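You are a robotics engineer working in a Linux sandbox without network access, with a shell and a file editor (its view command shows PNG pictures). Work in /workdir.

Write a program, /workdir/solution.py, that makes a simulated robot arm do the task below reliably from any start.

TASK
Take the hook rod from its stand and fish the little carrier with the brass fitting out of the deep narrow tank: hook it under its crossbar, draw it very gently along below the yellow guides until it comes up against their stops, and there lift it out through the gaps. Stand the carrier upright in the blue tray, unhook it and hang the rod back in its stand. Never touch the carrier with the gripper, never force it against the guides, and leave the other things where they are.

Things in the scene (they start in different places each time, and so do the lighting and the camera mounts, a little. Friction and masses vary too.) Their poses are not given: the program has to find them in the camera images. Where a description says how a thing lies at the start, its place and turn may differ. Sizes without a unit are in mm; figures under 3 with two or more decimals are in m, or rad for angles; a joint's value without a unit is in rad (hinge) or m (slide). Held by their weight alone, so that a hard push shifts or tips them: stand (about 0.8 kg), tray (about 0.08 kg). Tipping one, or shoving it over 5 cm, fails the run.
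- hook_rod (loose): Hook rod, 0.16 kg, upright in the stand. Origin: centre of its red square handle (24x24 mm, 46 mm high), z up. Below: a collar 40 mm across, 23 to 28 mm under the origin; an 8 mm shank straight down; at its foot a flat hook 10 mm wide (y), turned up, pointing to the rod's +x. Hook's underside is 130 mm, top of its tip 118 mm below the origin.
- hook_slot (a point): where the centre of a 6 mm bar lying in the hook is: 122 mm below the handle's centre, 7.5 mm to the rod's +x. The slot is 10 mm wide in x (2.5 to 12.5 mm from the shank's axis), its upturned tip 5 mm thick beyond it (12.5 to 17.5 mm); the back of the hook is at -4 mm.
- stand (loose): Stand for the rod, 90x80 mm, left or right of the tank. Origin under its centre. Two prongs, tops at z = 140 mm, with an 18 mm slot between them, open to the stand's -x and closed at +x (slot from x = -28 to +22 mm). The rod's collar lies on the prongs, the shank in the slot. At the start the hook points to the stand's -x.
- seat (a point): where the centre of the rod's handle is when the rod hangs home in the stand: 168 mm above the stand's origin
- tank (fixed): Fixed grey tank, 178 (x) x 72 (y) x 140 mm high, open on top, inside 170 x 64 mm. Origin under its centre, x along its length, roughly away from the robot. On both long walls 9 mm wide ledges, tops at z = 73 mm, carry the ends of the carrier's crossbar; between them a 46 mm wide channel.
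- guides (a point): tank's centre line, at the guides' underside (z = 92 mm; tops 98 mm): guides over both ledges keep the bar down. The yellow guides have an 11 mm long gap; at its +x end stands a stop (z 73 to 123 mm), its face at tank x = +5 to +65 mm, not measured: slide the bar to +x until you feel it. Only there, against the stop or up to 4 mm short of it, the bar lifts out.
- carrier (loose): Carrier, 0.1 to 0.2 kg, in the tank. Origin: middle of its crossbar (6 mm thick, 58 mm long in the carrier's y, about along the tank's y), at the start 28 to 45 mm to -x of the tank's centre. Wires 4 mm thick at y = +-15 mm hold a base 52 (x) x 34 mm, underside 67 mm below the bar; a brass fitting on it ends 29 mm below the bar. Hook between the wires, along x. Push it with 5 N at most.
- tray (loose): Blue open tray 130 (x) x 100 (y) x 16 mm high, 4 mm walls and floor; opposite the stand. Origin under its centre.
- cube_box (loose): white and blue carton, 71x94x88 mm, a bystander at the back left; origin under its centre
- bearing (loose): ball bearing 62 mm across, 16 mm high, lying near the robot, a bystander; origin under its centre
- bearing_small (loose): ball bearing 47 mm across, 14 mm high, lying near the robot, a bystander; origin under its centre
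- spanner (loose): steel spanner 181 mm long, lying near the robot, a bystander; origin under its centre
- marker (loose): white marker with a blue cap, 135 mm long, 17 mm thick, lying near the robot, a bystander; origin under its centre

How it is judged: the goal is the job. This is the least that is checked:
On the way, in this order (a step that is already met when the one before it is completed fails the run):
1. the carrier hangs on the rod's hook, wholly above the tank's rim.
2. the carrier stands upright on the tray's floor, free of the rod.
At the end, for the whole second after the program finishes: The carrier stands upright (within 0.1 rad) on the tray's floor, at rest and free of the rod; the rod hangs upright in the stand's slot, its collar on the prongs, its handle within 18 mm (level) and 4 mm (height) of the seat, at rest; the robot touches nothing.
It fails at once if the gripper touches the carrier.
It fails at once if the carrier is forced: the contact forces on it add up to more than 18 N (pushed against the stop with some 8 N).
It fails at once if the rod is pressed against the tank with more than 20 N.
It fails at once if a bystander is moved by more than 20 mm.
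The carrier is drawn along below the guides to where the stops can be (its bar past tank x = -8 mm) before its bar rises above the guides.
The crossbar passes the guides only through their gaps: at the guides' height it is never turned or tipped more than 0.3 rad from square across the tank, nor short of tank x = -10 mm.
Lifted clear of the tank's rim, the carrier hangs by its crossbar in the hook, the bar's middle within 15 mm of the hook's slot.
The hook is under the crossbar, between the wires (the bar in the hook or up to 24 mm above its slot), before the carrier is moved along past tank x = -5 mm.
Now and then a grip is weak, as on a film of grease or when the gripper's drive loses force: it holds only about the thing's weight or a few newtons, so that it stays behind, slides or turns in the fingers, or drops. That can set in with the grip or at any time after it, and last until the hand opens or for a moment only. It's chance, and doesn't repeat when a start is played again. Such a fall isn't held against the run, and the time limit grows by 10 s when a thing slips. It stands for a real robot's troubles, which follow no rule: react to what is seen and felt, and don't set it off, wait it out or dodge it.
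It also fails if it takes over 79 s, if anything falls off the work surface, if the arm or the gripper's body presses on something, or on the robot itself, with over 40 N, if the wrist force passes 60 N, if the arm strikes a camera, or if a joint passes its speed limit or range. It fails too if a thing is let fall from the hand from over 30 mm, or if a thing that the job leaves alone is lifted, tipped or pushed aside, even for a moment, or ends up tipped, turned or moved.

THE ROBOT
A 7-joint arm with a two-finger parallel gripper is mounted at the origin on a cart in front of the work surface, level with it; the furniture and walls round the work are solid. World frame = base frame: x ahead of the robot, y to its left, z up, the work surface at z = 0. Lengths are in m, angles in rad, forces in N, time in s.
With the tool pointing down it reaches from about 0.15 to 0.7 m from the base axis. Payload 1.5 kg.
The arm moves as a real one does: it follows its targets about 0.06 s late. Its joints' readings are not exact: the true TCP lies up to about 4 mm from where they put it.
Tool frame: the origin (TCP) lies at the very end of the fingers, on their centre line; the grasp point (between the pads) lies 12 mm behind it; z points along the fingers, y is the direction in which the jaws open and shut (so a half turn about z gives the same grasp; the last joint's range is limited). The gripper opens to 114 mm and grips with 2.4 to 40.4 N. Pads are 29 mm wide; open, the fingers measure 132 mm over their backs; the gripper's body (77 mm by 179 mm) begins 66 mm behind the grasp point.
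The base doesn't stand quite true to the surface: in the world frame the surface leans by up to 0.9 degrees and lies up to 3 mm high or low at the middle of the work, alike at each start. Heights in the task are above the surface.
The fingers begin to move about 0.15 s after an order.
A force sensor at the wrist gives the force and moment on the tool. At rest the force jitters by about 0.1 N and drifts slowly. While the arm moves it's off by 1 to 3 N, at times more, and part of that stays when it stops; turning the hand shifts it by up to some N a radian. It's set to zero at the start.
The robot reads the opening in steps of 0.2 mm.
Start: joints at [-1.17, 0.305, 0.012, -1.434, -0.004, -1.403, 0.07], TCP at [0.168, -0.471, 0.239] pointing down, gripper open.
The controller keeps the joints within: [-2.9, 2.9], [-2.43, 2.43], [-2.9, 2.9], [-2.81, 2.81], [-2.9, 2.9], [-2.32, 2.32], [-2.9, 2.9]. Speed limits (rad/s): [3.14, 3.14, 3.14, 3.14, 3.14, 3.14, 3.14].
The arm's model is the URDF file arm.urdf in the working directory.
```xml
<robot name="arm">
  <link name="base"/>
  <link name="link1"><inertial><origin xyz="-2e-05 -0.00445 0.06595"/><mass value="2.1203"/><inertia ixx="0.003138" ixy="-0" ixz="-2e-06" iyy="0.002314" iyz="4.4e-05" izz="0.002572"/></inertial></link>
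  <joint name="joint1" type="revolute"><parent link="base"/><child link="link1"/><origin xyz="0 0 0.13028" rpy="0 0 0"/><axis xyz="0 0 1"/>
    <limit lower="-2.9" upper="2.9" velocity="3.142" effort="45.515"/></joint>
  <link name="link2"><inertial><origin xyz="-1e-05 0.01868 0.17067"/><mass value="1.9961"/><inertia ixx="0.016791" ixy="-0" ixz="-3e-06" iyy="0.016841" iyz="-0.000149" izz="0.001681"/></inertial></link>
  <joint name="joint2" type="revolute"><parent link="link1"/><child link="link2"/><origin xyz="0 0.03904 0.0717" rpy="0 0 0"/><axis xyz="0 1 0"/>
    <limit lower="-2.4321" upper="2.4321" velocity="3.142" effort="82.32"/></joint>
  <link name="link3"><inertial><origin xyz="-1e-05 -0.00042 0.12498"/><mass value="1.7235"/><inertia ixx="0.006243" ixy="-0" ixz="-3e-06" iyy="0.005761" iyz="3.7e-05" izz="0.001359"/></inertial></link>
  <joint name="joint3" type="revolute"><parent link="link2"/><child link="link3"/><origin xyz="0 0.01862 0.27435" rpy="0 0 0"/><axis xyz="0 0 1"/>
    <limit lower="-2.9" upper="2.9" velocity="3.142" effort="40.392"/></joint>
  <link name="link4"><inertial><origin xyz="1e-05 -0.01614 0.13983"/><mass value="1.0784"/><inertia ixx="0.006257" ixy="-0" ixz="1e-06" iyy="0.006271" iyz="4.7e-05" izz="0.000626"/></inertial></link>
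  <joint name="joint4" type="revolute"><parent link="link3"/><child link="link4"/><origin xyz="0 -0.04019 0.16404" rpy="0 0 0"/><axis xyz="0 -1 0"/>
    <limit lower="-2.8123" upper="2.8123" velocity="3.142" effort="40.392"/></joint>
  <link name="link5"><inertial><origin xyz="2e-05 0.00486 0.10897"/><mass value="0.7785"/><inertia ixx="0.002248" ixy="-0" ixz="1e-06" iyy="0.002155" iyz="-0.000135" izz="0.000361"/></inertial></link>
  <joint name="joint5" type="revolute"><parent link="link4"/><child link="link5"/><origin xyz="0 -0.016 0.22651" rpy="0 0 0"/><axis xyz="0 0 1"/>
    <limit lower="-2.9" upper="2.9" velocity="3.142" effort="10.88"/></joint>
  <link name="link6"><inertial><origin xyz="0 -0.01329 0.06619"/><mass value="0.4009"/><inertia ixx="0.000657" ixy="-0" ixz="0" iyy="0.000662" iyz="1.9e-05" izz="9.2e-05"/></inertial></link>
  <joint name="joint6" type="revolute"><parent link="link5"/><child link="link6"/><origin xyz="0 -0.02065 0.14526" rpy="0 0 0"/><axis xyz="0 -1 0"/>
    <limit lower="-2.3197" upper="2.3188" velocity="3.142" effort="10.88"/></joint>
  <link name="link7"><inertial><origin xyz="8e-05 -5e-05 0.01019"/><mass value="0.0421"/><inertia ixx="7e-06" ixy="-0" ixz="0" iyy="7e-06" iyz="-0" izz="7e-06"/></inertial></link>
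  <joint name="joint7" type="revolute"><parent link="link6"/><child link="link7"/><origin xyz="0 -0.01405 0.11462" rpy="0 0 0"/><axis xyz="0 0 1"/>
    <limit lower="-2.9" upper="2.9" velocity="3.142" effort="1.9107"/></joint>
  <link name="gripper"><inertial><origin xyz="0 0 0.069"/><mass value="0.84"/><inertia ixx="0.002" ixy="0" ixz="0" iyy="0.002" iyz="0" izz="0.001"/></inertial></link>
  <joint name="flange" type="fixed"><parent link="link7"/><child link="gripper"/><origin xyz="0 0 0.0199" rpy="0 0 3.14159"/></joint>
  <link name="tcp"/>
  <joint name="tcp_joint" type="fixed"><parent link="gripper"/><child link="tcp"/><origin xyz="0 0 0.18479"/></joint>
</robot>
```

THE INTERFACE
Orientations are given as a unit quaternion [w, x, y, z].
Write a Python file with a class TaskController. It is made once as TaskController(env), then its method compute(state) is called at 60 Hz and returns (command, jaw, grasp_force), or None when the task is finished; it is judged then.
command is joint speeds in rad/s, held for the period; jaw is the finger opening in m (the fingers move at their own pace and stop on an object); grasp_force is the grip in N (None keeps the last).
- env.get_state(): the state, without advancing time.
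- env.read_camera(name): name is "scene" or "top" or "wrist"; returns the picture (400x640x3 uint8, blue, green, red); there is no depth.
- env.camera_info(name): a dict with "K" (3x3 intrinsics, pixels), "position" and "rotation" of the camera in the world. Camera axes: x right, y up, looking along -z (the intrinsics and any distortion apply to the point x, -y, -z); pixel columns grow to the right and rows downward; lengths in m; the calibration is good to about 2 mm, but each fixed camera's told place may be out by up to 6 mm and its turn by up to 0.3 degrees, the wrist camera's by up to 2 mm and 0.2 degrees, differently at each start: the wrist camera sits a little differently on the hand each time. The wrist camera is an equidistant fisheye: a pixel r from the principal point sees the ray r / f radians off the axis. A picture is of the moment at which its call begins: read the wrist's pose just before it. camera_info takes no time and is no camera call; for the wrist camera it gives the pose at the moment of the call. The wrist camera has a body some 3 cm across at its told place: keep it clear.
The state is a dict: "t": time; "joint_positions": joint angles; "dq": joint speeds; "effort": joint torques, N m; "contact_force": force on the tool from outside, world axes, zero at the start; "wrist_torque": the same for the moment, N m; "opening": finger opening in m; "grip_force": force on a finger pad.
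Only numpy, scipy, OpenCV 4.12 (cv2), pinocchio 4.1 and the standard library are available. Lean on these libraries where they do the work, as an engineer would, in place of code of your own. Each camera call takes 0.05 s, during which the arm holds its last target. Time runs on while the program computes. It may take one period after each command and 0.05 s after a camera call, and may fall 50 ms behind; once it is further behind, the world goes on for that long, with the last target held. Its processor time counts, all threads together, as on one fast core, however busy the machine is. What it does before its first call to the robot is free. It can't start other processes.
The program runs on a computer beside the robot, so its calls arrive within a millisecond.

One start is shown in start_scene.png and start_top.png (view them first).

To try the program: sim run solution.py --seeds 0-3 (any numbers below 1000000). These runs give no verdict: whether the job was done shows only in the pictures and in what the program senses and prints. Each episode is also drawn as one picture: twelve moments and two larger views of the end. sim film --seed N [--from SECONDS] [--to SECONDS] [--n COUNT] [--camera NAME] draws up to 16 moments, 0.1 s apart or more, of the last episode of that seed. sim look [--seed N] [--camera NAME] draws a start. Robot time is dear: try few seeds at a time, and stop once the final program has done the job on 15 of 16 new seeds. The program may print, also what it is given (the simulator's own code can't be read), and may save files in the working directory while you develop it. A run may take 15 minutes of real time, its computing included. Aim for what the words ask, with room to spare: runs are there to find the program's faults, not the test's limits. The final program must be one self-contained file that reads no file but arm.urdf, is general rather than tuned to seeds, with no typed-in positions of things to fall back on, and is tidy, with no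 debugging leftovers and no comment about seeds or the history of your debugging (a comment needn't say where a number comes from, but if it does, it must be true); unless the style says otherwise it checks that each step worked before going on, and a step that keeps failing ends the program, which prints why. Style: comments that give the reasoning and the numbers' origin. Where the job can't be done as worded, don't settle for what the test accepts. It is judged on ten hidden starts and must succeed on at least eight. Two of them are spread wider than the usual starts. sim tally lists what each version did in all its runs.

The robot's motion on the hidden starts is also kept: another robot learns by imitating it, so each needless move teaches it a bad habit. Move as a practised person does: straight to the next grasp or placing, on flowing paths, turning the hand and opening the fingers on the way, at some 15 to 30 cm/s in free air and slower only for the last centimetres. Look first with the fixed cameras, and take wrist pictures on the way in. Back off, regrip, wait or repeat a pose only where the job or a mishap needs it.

View /workdir/start_scene.png

View /workdir/start_top.png

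```bash
cd /workdir; ls -la; sim --help; sim run --help; sim look --help; sim film --help; nproc; python3 -V
```

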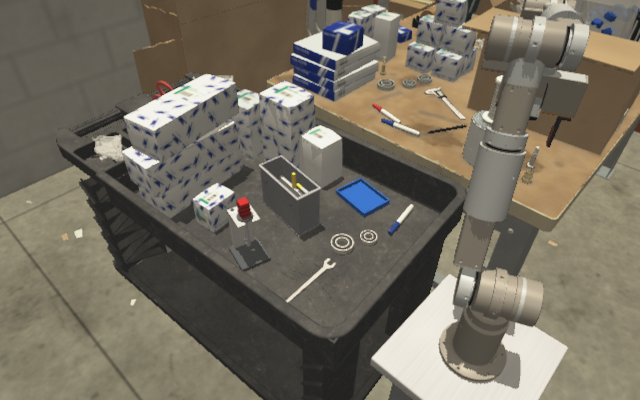

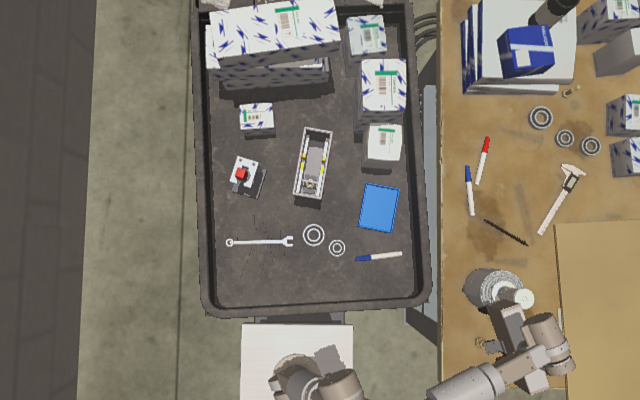

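```text
total 708
drwxr-xr-x  3 agent agent   4096 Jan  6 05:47 .
drwxr-xr-x 23 root  root    4096 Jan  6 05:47 ..
-rw-r--r--  1 agent agent   3461 Jan  1  1970 arm.urdf
drwxr-xr-x  2 agent agent   4096 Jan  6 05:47 pics
-rw-r--r--  1 agent agent 353523 Jan  1  1970 start_scene.png
-rw-r--r--  1 agent agent 348454 Jan  1  1970 start_top.png
usage: sim [-h] {run,look,film,tally} ...

positional arguments:
  {run,look,film,tally}

options:
  -h, --help            show this help message and exit
usage: sim run [-h] [--seeds SEEDS] [--film] program

positional arguments:
  program

options:
  -h, --help     show this help message and exit
  --seeds SEEDS
  --film
usage: sim look [-h] [--seed SEED] [--camera CAMERA]

options:
  -h, --help       show this help message and exit
  --seed SEED
  --camera CAMERA
usage: sim film [-h] [--seed SEED] [--from START] [--to STOP] [--n N]
                [--camera CAMERA]

options:
  -h, --help       show this help message and exit
  --seed SEED
  --from START
  --to STOP
  --n N
  --camera CAMERA
4
Python 3.13.15
```

```bash
cd /workdir; mkdir -p data; cat > probe.py <<'E'
import numpy as np, cv2, pickle, time, os
class TaskController:
    def __init__(s, env):
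        s.env=env
    def compute(s, st):
        d={'st':st}
        for n in ('scene','top','wrist'):
            d[n]=(s.env.camera_info(n), s.env.read_camera(n))
        k=len([f for f in os.listdir('data') if f.startswith('p')])
        pickle.dump(d,open(f'data/p{k}.pkl','wb'))
        if k==0:
            print(st)
            for n in ('scene','top','wrist'): print(n,d[n][0])
        return None
E
sim run probe.py --seeds 0-7; ls data pics; sim tally
```

```text
seed 0: ran (1.45 s)
  peaks (forces smoothed over 0.04 s; joint_speed as a share of its limit): {'wrist_N': 0.27, 'joint_speed': 0.01}
seed 1: ran (1.45 s)
  peaks (forces smoothed over 0.04 s; joint_speed as a share of its limit): {'wrist_N': 0.26, 'joint_speed': 0.01}
seed 2: ran (1.45 s)
  peaks (forces smoothed over 0.04 s; joint_speed as a share of its limit): {'wrist_N': 0.26, 'joint_speed': 0.01}
seed 3: ran (1.45 s)
  peaks (forces smoothed over 0.04 s; joint_speed as a share of its limit): {'wrist_N': 0.26, 'joint_speed': 0.01}
  printed:
    {'t': 0.0, 'joint_positions': array([-1.16820070e+00,  3.04910274e-01,  1.45143791e-02, -1.43870788e+00,
            1.07581760e-03, -1.40233570e+00,  7.20412891e-02]), 'dq': array([ 5.77067488e-03,  4.19539052e-04,  2.75525790e-05,  6.65082148e-04,
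            5.53895403e-03,  9.41167552e-04, -3.61285963e-03]), 'effort': array([ -0.25417911, -19.87004722,  -0.5753397 ,   8.24825992,
            -0.38104173,  -0.14165619,   0.05321622]), 'contact_force': array([0., 0., 0.]), 'wrist_torque': array([-0.00232169, -0.00322757, -0.00493552]), 'grip_force': 0.0, 'opening': 0.114345}
    scene {'K': array([[452.96037175,   0.        , 315.72822324],
           [  0.        , 452.96037175, 195.98191601],
           [  0.        ,   0.        ,   1.        ]]), 'position': array([-0.09584341,  0.58927342,  0.88228281]), 'rotation': array([-0.34653766, -0.15385723,  0.38186848,  0.84286183])}
    top {'K': array([[501.25597828,   0.        , 318.45997273],
           [  0.        , 501.25597828, 202.76256073],
           [  0.        ,   0.        ,   1.        ]]), 'position': array([ 0.37949328, -0.05212847,  1.44533054]), 'rotation': array([-0.70175191, -0.03647335,  0.02587552,  0.71101646])}
    wrist {'K': array([[309.70691629,   0.        , 323.73220878],
           [  0.        , 309.70691629, 202.68221891],
           [  0.        ,   0.        ,   1.        ]]), 'position': array([ 0.18304509, -0.54619626,  0.40035308]), 'rotation': array([-0.17070569,  0.02153443, -0.13691248,  0.97552591])}
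seed 4: ran (1.45 s)
  peaks (forces smoothed over 0.04 s; joint_speed as a share of its limit): {'wrist_N': 0.27, 'joint_speed': 0.01}
seed 5: ran (1.45 s)
  peaks (forces smoothed over 0.04 s; joint_speed as a share of its limit): {'wrist_N': 0.26, 'joint_speed': 0.01}
seed 6: ran (1.45 s)
  peaks (forces smoothed over 0.04 s; joint_speed as a share of its limit): {'wrist_N': 0.27, 'joint_speed': 0.01}
seed 7: ran (1.45 s)
  peaks (forces smoothed over 0.04 s; joint_speed as a share of its limit): {'wrist_N': 0.27, 'joint_speed': 0.01}
8 run
data:
p0.pkl
p1.pkl
p2.pkl
p3.pkl
p4.pkl
p5.pkl
p6.pkl
p7.pkl

pics:
version 1, probe.py: 8 runs, on seeds 0-7; peak wrist force 0 N, highest fall 0 mm, largest shift of a thing to be left alone 0 mm
The program as it stands hasn't run.
```

```bash
cd /workdir; cat > m.py <<'E'
import pickle,cv2,numpy as np
D=[pickle.load(open(f'data/p{k}.pkl','rb')) for k in range(8)]
ims=[cv2.resize(d['top'][1][70:310,180:450],None,fx=1.8,fy=1.8,interpolation=cv2.INTER_CUBIC) for d in D]
cv2.imwrite('t.png',np.vstack([np.hstack(ims[:4]),np.hstack(ims[4:])]))
ims=[cv2.resize(d['scene'][1][110:320,170:440],None,fx=1.8,fy=1.8,interpolation=cv2.INTER_CUBIC) for d in D]
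cv2.imwrite('s.png',np.vstack([np.hstack(ims[:4]),np.hstack(ims[4:])]))
cv2.imwrite('w.png',D[0]['wrist'][1])
for d in D: print(d['top'][0]['position'],d['scene'][0]['position'],d['wrist'][0]['position'],d['wrist'][0]['K'][0], d['st']['joint_positions'])
E
python3 m.py
```

View /workdir/t.png

View /workdir/s.png

View /workdir/w.png

```text
[ 0.37949328 -0.05212847  1.44533054] [-0.09584341  0.58927342  0.88228281] [ 0.18304509 -0.54619626  0.40035308] [309.70691629   0.         323.73220878] [-1.16820070e+00  3.04910274e-01  1.45143791e-02 -1.43870788e+00
  1.07581760e-03 -1.40233570e+00  7.20412891e-02]
[ 0.37830825 -0.0332595   1.42624355] [-0.10065497  0.57805073  0.86926394] [ 0.18331653 -0.54611719  0.4003372 ] [309.70691629   0.         323.73220878] [-1.16824765e+00  3.04897589e-01  1.45402405e-02 -1.43870394e+00
  1.06123304e-03 -1.40259092e+00  6.84136191e-02]
[ 0.36421318 -0.05176213  1.45032812] [-0.10537061  0.57764902  0.87782422] [ 0.18296589 -0.54619271  0.40034406] [309.70691629   0.         323.73220878] [-1.16819723e+00  3.04912779e-01  1.45288430e-02 -1.43870510e+00
  1.04200469e-03 -1.40242689e+00  7.29882716e-02]
[ 0.37811136 -0.04389615  1.42163206] [-0.08450057  0.59640204  0.87224649] [ 0.18300749 -0.546187    0.40034545] [309.70691629   0.         323.73220878] [-1.16821802e+00  3.04912064e-01  1.45194477e-02 -1.43871867e+00
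  1.05703358e-03 -1.40243183e+00  7.24318585e-02]
[ 0.36233906 -0.06455281  1.4488003 ] [-0.08307979  0.60562013  0.89504635] [ 0.18335823 -0.54610157  0.40033249] [309.70691629   0.         323.73220878] [-1.16825761e+00  3.04893019e-01  1.45204712e-02 -1.43871353e+00
  1.04485011e-03 -1.40259954e+00  6.78460474e-02]
[ 0.38032157 -0.04564902  1.41822177] [-0.08942352  0.59994605  0.89391627] [ 0.18331759 -0.54611609  0.40033641] [309.70691629   0.         323.73220878] [-1.16823024e+00  3.04911520e-01  1.45248929e-02 -1.43869521e+00
  1.06778000e-03 -1.40256461e+00  6.83690339e-02]
[ 0.35456379 -0.04581955  1.44807835] [-0.0937608   0.60569329  0.87089969] [ 0.18294925 -0.54619631  0.40034489] [309.70691629   0.         323.73220878] [-1.16820848e+00  3.04897407e-01  1.45209597e-02 -1.43872869e+00
  1.06670277e-03 -1.40246257e+00  7.31498447e-02]
[ 0.37945037 -0.03493231  1.4184672 ] [-0.11456734  0.58475528  0.86621468] [ 0.18336017 -0.54610315  0.40033328] [309.70691629   0.         323.73220878] [-1.16825004e+00  3.04911755e-01  1.45176053e-02 -1.43873502e+00
  1.06903160e-03 -1.40262031e+00  6.78245856e-02]
```

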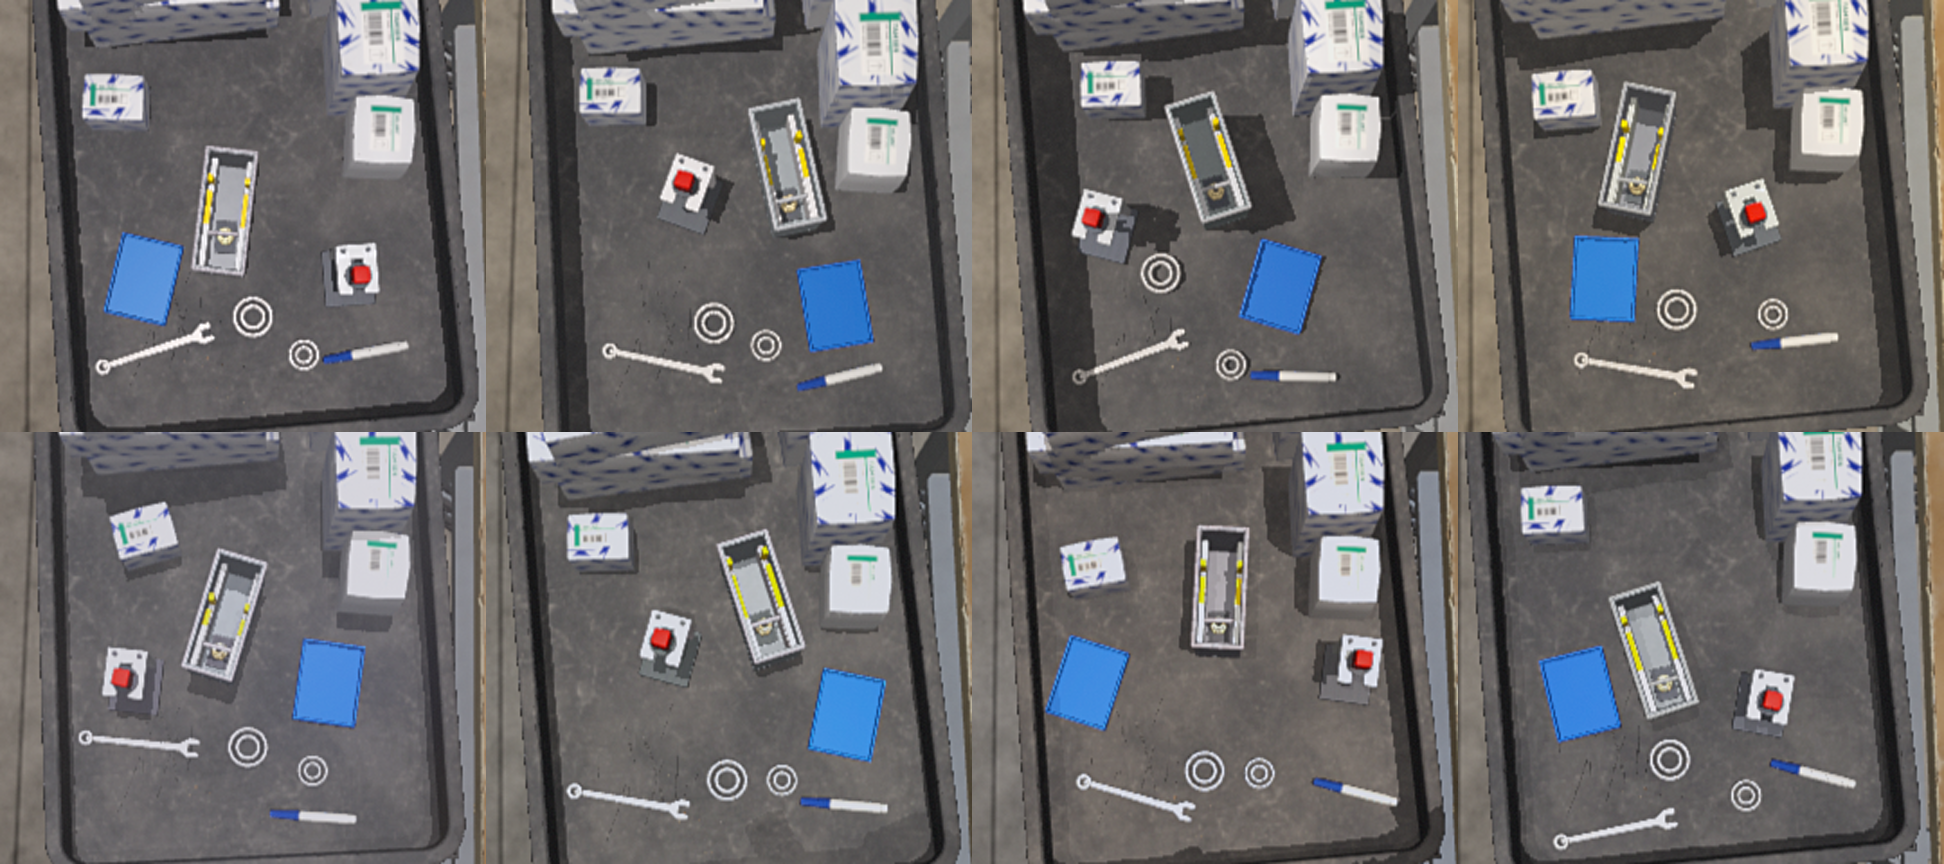

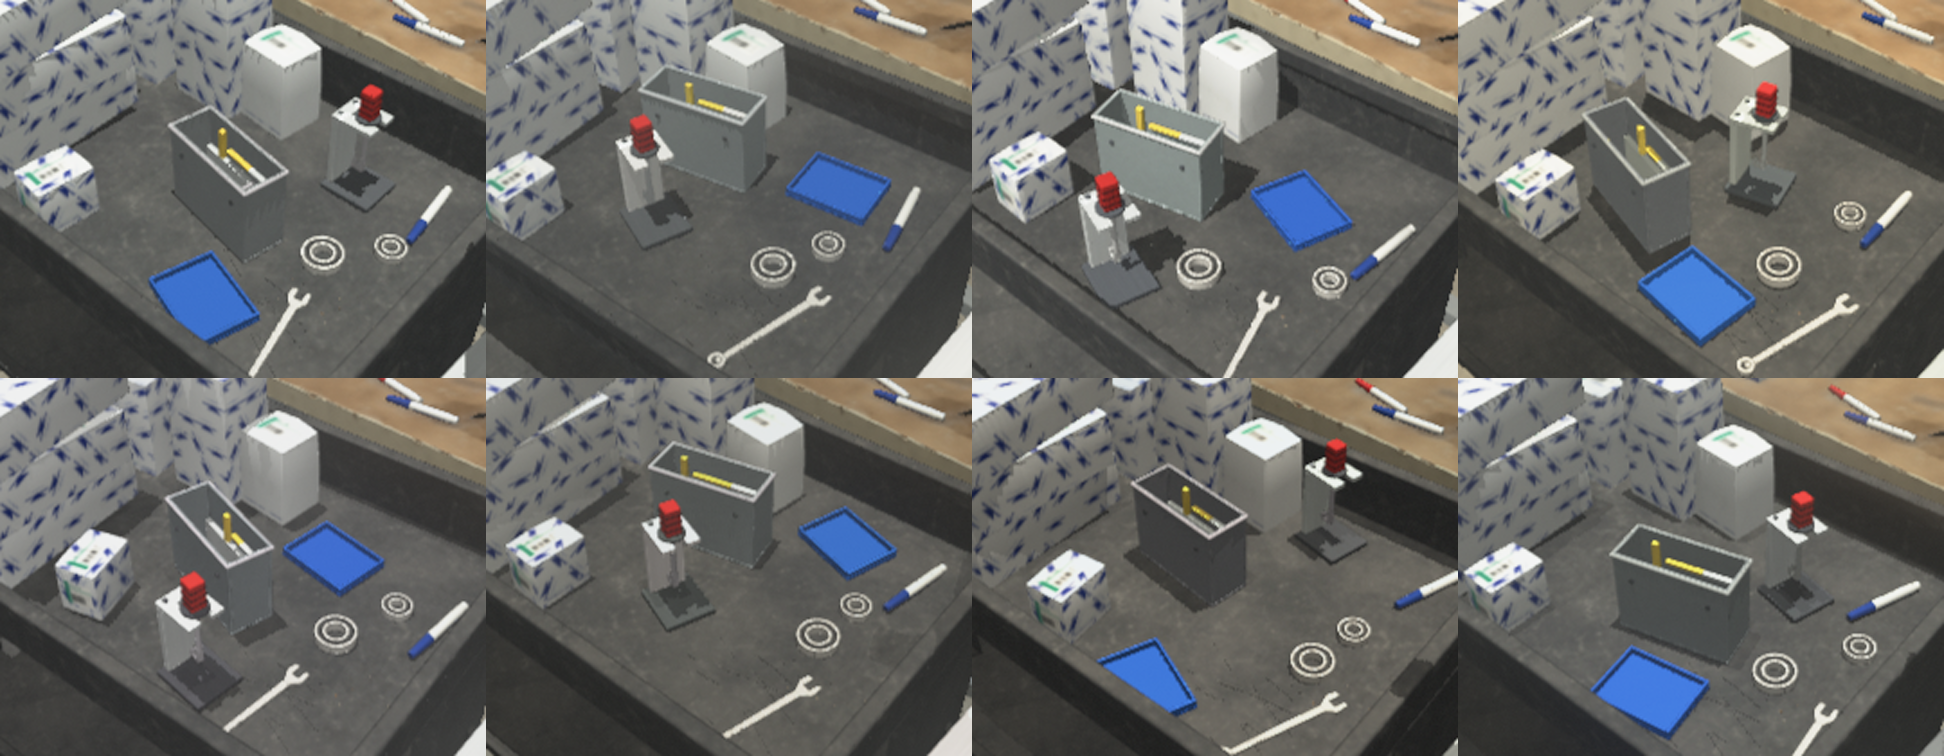

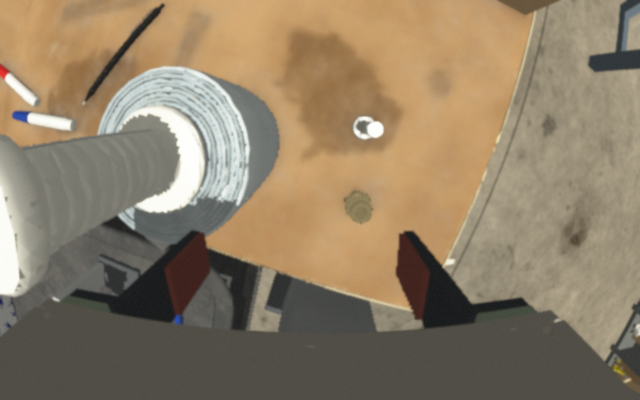

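```bash
cd /workdir; cat > m.py <<'E'
import pickle,cv2,numpy as np
from scipy.spatial.transform import Rotation as Ro
import pinocchio as pin
np.set_printoptions(precision=4,suppress=True)
D=[pickle.load(open(f'data/p{k}.pkl','rb')) for k in range(8)]
d=D[0]
a=cv2.resize(d['top'][1][200:400,380:640],None,fx=3.5,fy=3.5,interpolation=cv2.INTER_CUBIC)
b=cv2.resize(d['scene'][1][0:200,380:640],None,fx=3.5,fy=3.5,interpolation=cv2.INTER_CUBIC)
cv2.imwrite('t.png',np.hstack([a,b]))
cv2.imwrite('w.png',np.vstack([np.hstack([D[i]['wrist'][1] for i in (1,2)]),np.hstack([D[i]['wrist'][1] for i in (3,4)])]))
m=pin.buildModelFromUrdf('arm.urdf');da=m.createData()
for d in D[:3]:
  pin.framesForwardKinematics(m,da,d['st']['joint_positions']);T=da.oMf[m.getFrameId('tcp')]
  i=d['wrist'][0];q=i['rotation'];R=Ro.from_quat(q,scalar_first=True).as_matrix()
  print(T, T.rotation.T@(i['position']-T.translation), T.rotation.T@R, i.keys())
E
python3 m.py
```

View /workdir/t.png

View /workdir/w.png

```text
  R =
   0.337478   -0.941328  0.00320279
  -0.941322   -0.337455  0.00615229
-0.00471053 -0.00509112   -0.999976
  p = 0.170913 -0.46811 0.236495
 [ 0.0768  0.0141 -0.1643] [[ 0.0016  0.9629  0.27  ]
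 [ 1.     -0.0014 -0.0008]
 [-0.0004  0.27   -0.9629]] dict_keys(['K', 'position', 'rotation'])
  R =
   0.340873   -0.940104  0.00310028
  -0.940096   -0.340849   0.0063676
-0.00492947 -0.00508511   -0.999975
  p =  0.170866 -0.468043  0.236503
 [ 0.0768  0.0141 -0.1643] [[ 0.0016  0.9629  0.2699]
 [ 1.     -0.0015 -0.0008]
 [-0.0003  0.2699 -0.9629]] dict_keys(['K', 'position', 'rotation'])
  R =
   0.336609   -0.941639  0.00313946
  -0.941632   -0.336585  0.00622373
-0.00480381 -0.00505118   -0.999976
  p =    0.1709 -0.468086  0.236495
 [ 0.0768  0.0141 -0.1643] [[ 0.0016  0.9629  0.27  ]
 [ 1.     -0.0014 -0.0007]
 [-0.0003  0.27   -0.9629]] dict_keys(['K', 'position', 'rotation'])
```

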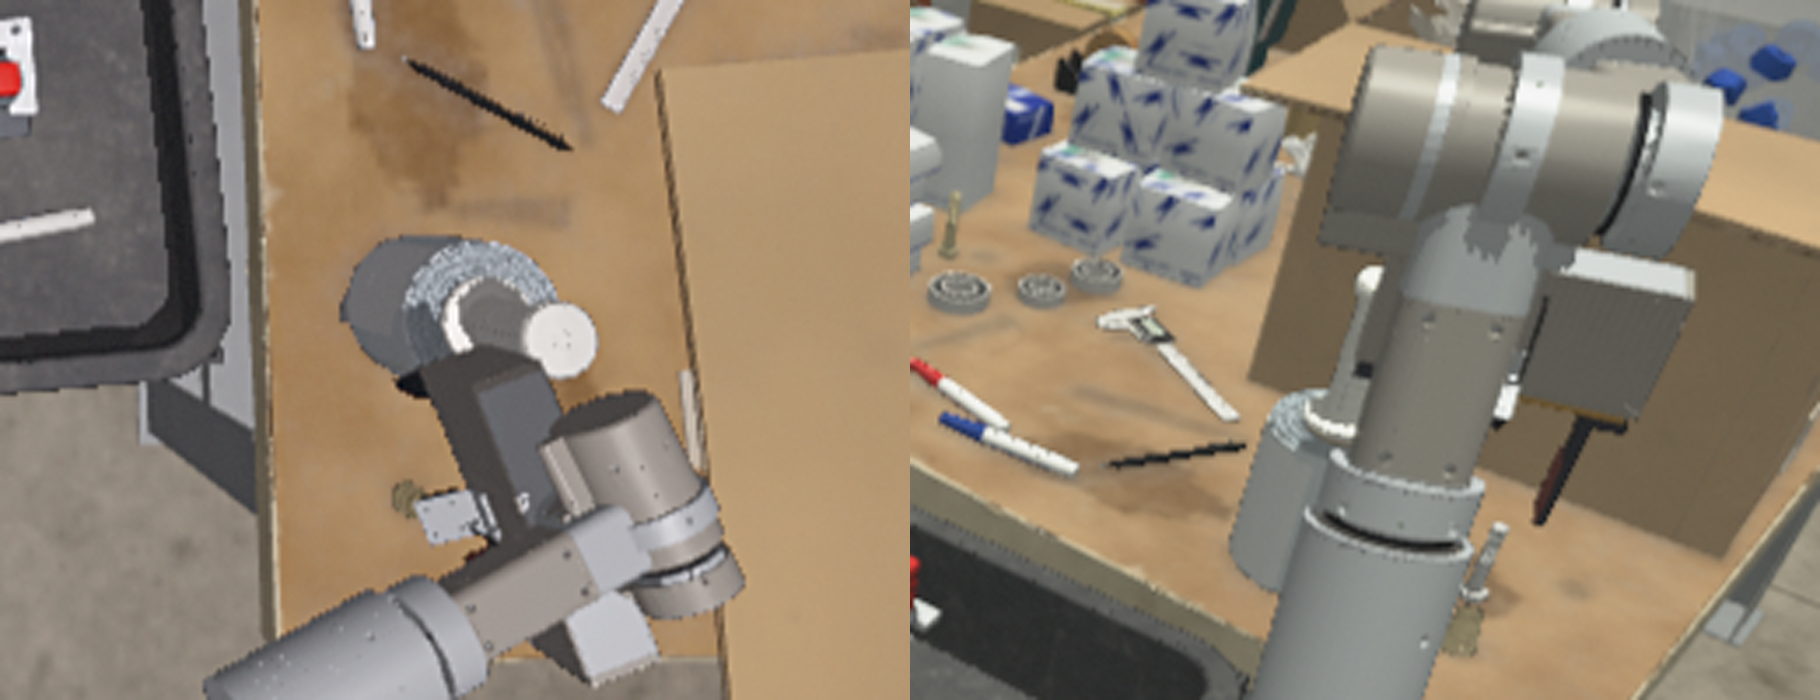

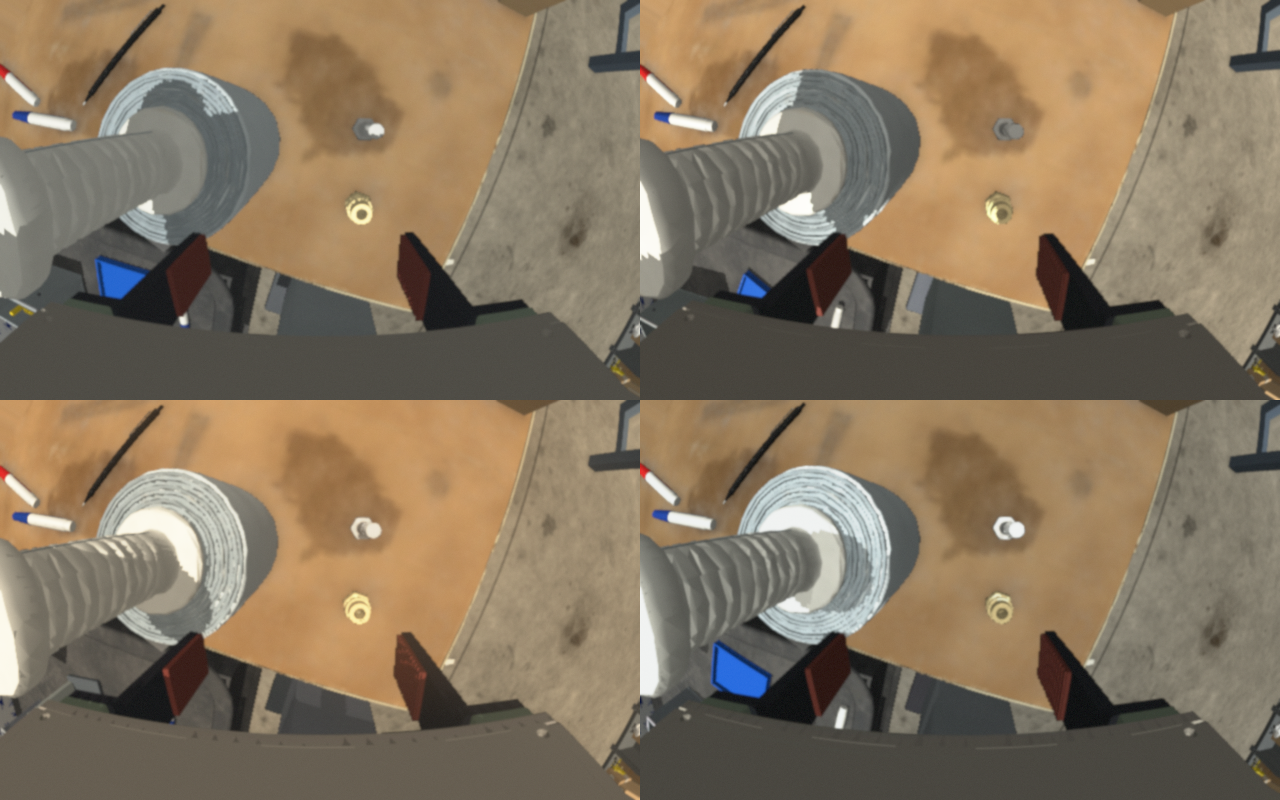

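```bash
cd /workdir; cat > g.py <<'E'
import pickle,cv2,numpy as np
from scipy.spatial.transform import Rotation as Ro
np.set_printoptions(precision=4,suppress=True,linewidth=160)
def ray(i,uv,fish=False):
    K=i['K'];R=Ro.from_quat(i['rotation'],scalar_first=True).as_matrix()
    x=(uv[0]-K[0,2])/K[0,0];y=(uv[1]-K[1,2])/K[1,1]
    if fish:
        r=np.hypot(x,y);d=np.array([x/r*np.sin(r),-y/r*np.sin(r),-np.cos(r)])
    else: d=np.array([x,-y,-1])
    d=R@d;return i['position'],d/np.linalg.norm(d)
def tri(*rs):
    A=sum(np.eye(3)-np.outer(d,d) for p,d in rs);b=sum((np.eye(3)-np.outer(d,d))@p for p,d in rs)
    X=np.linalg.solve(A,b);return X,[np.linalg.norm(np.cross(X-p,d)).round(4) for p,d in rs]
E
cat > m.py <<'E'
from g import *
d=pickle.load(open('data/p0.pkl','rb'));T=d['top'][0];S=d['scene'][0];W=d['wrist'][0]
print('post top',tri(ray(T,(540,297)),ray(S,(514,78))))
print('roll top',tri(ray(T,(519,290)),ray(W,(170,160),True)))
print('white box',tri(ray(T,(180+385/1.8,70+130/1.8)),ray(S,(170+283/1.8,110+45/1.8))))
print('handle',tri(ray(T,(180+362/1.8,70+274/1.8)),ray(S,(170+372/1.8,110+91/1.8))))
cv2.imwrite('t.png',np.hstack([cv2.resize(d['top'][1][0:200,180:440],None,fx=3.5,fy=3.5),cv2.resize(d['scene'][1][50:250,100:360],None,fx=3.5,fy=3.5)]))
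E
python3 m.py
```

View /workdir/t.png

```text
post top (array([ 0.274 , -0.4999,  0.363 ]), [np.float64(0.0062), np.float64(0.0062)])
roll top (array([ 0.2665, -0.5011,  0.2385]), [np.float64(0.0081), np.float64(0.0081)])
white box (array([ 0.6553, -0.2319,  0.1401]), [np.float64(0.0035), np.float64(0.0035)])
handle (array([ 0.4422, -0.1892,  0.1828]), [np.float64(0.0028), np.float64(0.0028)])
```

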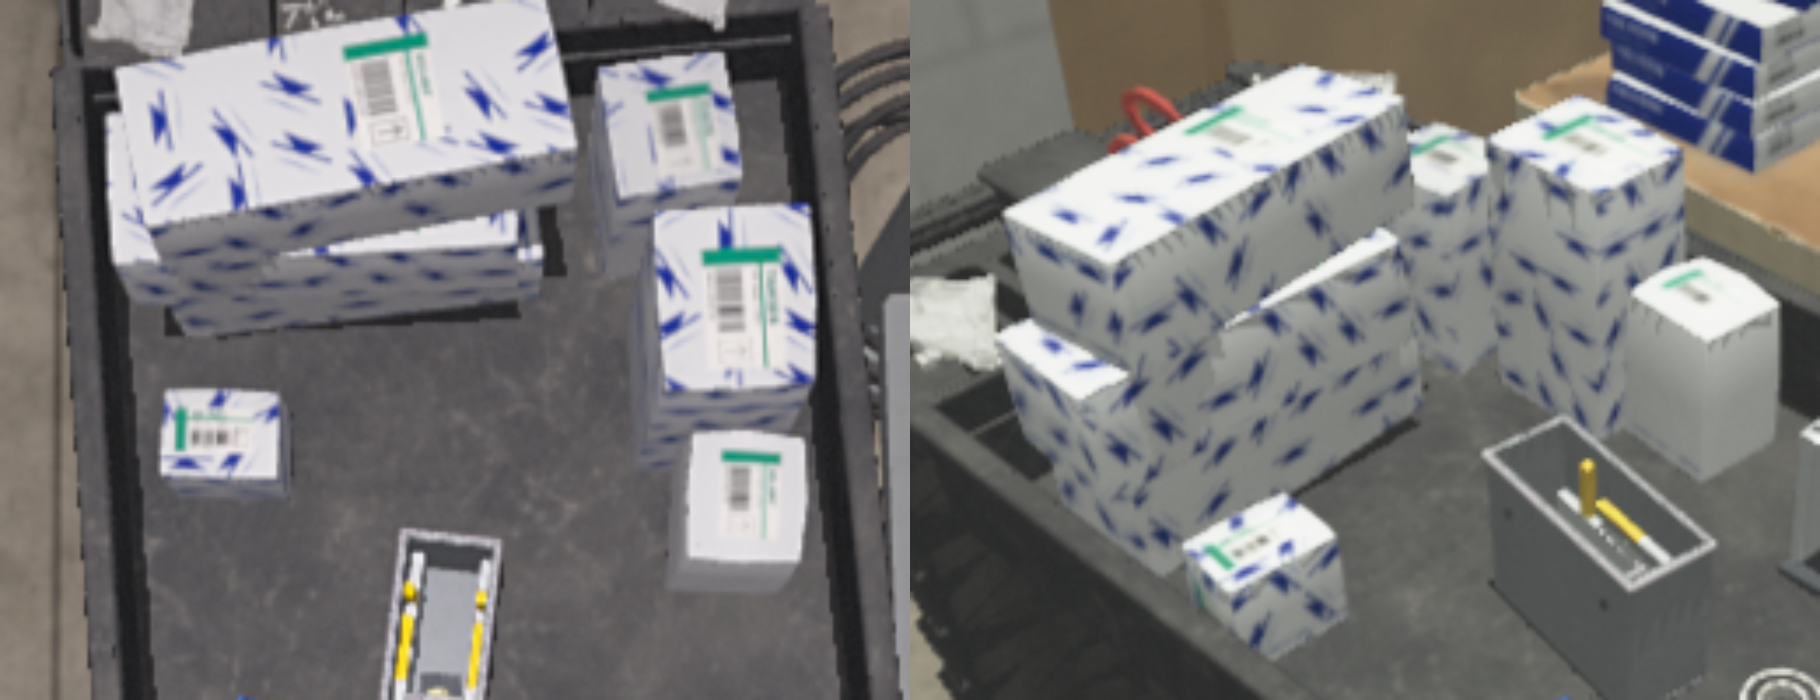

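```bash
cd /workdir; cat > base.py <<'E'
import numpy as np, cv2, pinocchio as pin
from scipy.spatial.transform import Rotation
DT=1/60
def rot_z(a):
    c,s=np.cos(a),np.sin(a); return np.array([[c,-s,0],[s,c,0],[0,0,1.]])
class View:
    def __init__(s,info,image,fisheye):
        s.image=image;s.fisheye=fisheye;K=np.asarray(info['K']);s.f=K[0,0];s.c=K[:2,2]
        s.p=np.array(info['position']);s.R=Rotation.from_quat(info['rotation'],scalar_first=True).as_matrix()*[1,-1,-1]
    def project(s,P):
        C=(np.asarray(P)-s.p)@s.R
        if s.fisheye:
            r=np.maximum(np.hypot(C[...,0],C[...,1]),1e-9);k=np.arctan2(r,C[...,2])/r
        else:k=1/C[...,2]
        return s.c+s.f*C[...,:2]*k[...,None]
    def ray(s,uv):
        x=(np.asarray(uv,float)-s.c)/s.f
        if s.fisheye:
            r=max(np.hypot(*x),1e-9);d=np.r_[x*np.sin(r)/r,np.cos(r)]
        else:d=np.r_[x,1]
        return s.R@d/np.linalg.norm(d)
    def on_plane(s,uv,z):
        d=s.ray(uv);return s.p+d*(z-s.p[2])/d[2]
    def plan(s,origin,yaw,xs,ys):
        X,Y=np.meshgrid(xs,ys,indexing='ij');P=np.stack([X,Y,0*X],-1)@rot_z(yaw).T+origin
        return cv2.remap(s.image,s.project(P).astype(np.float32),None,cv2.INTER_LINEAR)
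def blobs(mask):
    n,l,st,c=cv2.connectedComponentsWithStats(mask.astype(np.uint8));return [(st[i,4],c[i],l==i) for i in np.argsort(-st[1:,4])[:3]+1]
def coarse(top):
    g=.002;xs=np.arange(.2,.72,g);ys=np.arange(-.36,.32,g)
    xy=lambda c:np.array([xs[0]+g*c[1],ys[0]+g*c[0]])
    b,gr,r=cv2.split(top.plan([0,0,.185],0,xs,ys).astype(float))
    h=xy(blobs((r>70)&(r>2*gr)&(r>2*b))[0][1])
    b,gr,r=cv2.split(top.plan([0,0,.016],0,xs,ys).astype(float))
    a,c,m=blobs((b>70)&(b>1.8*r)&(gr>1.25*r))[0];tray=xy(c)
    b,gr,r=cv2.split(top.plan([0,0,.1],0,xs,ys).astype(float))
    m=(r>70)&(gr>.7*r)&(b<.45*gr);ye=xy(np.median(np.argwhere(m),0)[::-1])
    gg=.002;u=np.arange(-.16,.1601,gg);v=np.arange(-.08,.0801,gg)
    X,Y=np.meshgrid(np.arange(-48,49)*gg,np.arange(-22,23)*gg,indexing='ij');d=np.maximum(abs(X)-.087,abs(Y)-.034)
    t=((abs(d)<.0021)*1.-.5*((abs(d)>.003)&(abs(d)<.0071))).astype(np.float32)
    best=[]
    for yaw in np.arange(-.8,.8,.04):
        im=top.plan([*ye,.14],yaw,u,v).min(2).astype(np.float32)
        _,s,_,loc=cv2.minMaxLoc(cv2.matchTemplate(im,t,cv2.TM_CCOEFF_NORMED))
        best.append((s,yaw,*(ye+rot_z(yaw)[:2,:2]@[u[loc[1]+48],v[loc[0]+22]])))
    tank=max(best)
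    return h,tray,a*g*g,tank
E
cat > m.py <<'E'
from base import *
import pickle,time
np.set_printoptions(precision=4,suppress=True,linewidth=160)
o=[]
for k in range(8):
    d=pickle.load(open(f'data/p{k}.pkl','rb'));top=View(*d['top'],False)
    t=time.time();r=coarse(top);print(r[:3],np.array(r[3]),time.time()-t)
    u=np.arange(-.06,.06,.0005);o.append(top.plan([*r[0],.14],0,u,u))
cv2.imwrite('t.png',np.hstack(o))
E
python3 m.py
```

View /workdir/t.png

```text
(array([ 0.4398, -0.1876]), array([0.4459, 0.1382]), np.float64(0.013332000000000002)) [ 0.2658 -0.12    0.5392  0.0034] 0.17328166961669922
(array([0.5918, 0.0521]), array([ 0.4246, -0.1731]), np.float64(0.013308)) [ 0.3054  0.2     0.6258 -0.0944] 0.13736772537231445
(array([0.5311, 0.1503]), array([ 0.4341, -0.1212]), np.float64(0.013324)) [ 0.361   0.28    0.623  -0.0139] 0.11539459228515625
(array([ 0.5139, -0.1025]), array([0.4341, 0.1263]), np.float64(0.013324)) [ 0.3311 -0.24    0.6165  0.0621] 0.13623285293579102
(array([0.4757, 0.1375]), array([ 0.4902, -0.1668]), np.float64(0.013252000000000002)) [ 0.3193 -0.28    0.5773 -0.0036] 0.1503009796142578
(array([0.5622, 0.0599]), array([ 0.4587, -0.2115]), np.float64(0.013152)) [ 0.3847  0.28    0.6273 -0.0809] 0.13812780380249023
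(array([ 0.5113, -0.235 ]), array([0.5047, 0.1808]), np.float64(0.013280000000000002)) [ 0.3139 -0.08    0.6298 -0.0351] 0.13050580024719238
(array([ 0.4465, -0.1416]), array([0.4711, 0.143 ]), np.float64(0.01342)) [0.2735 0.32   0.5236 0.0211] 0.1439371109008789
```

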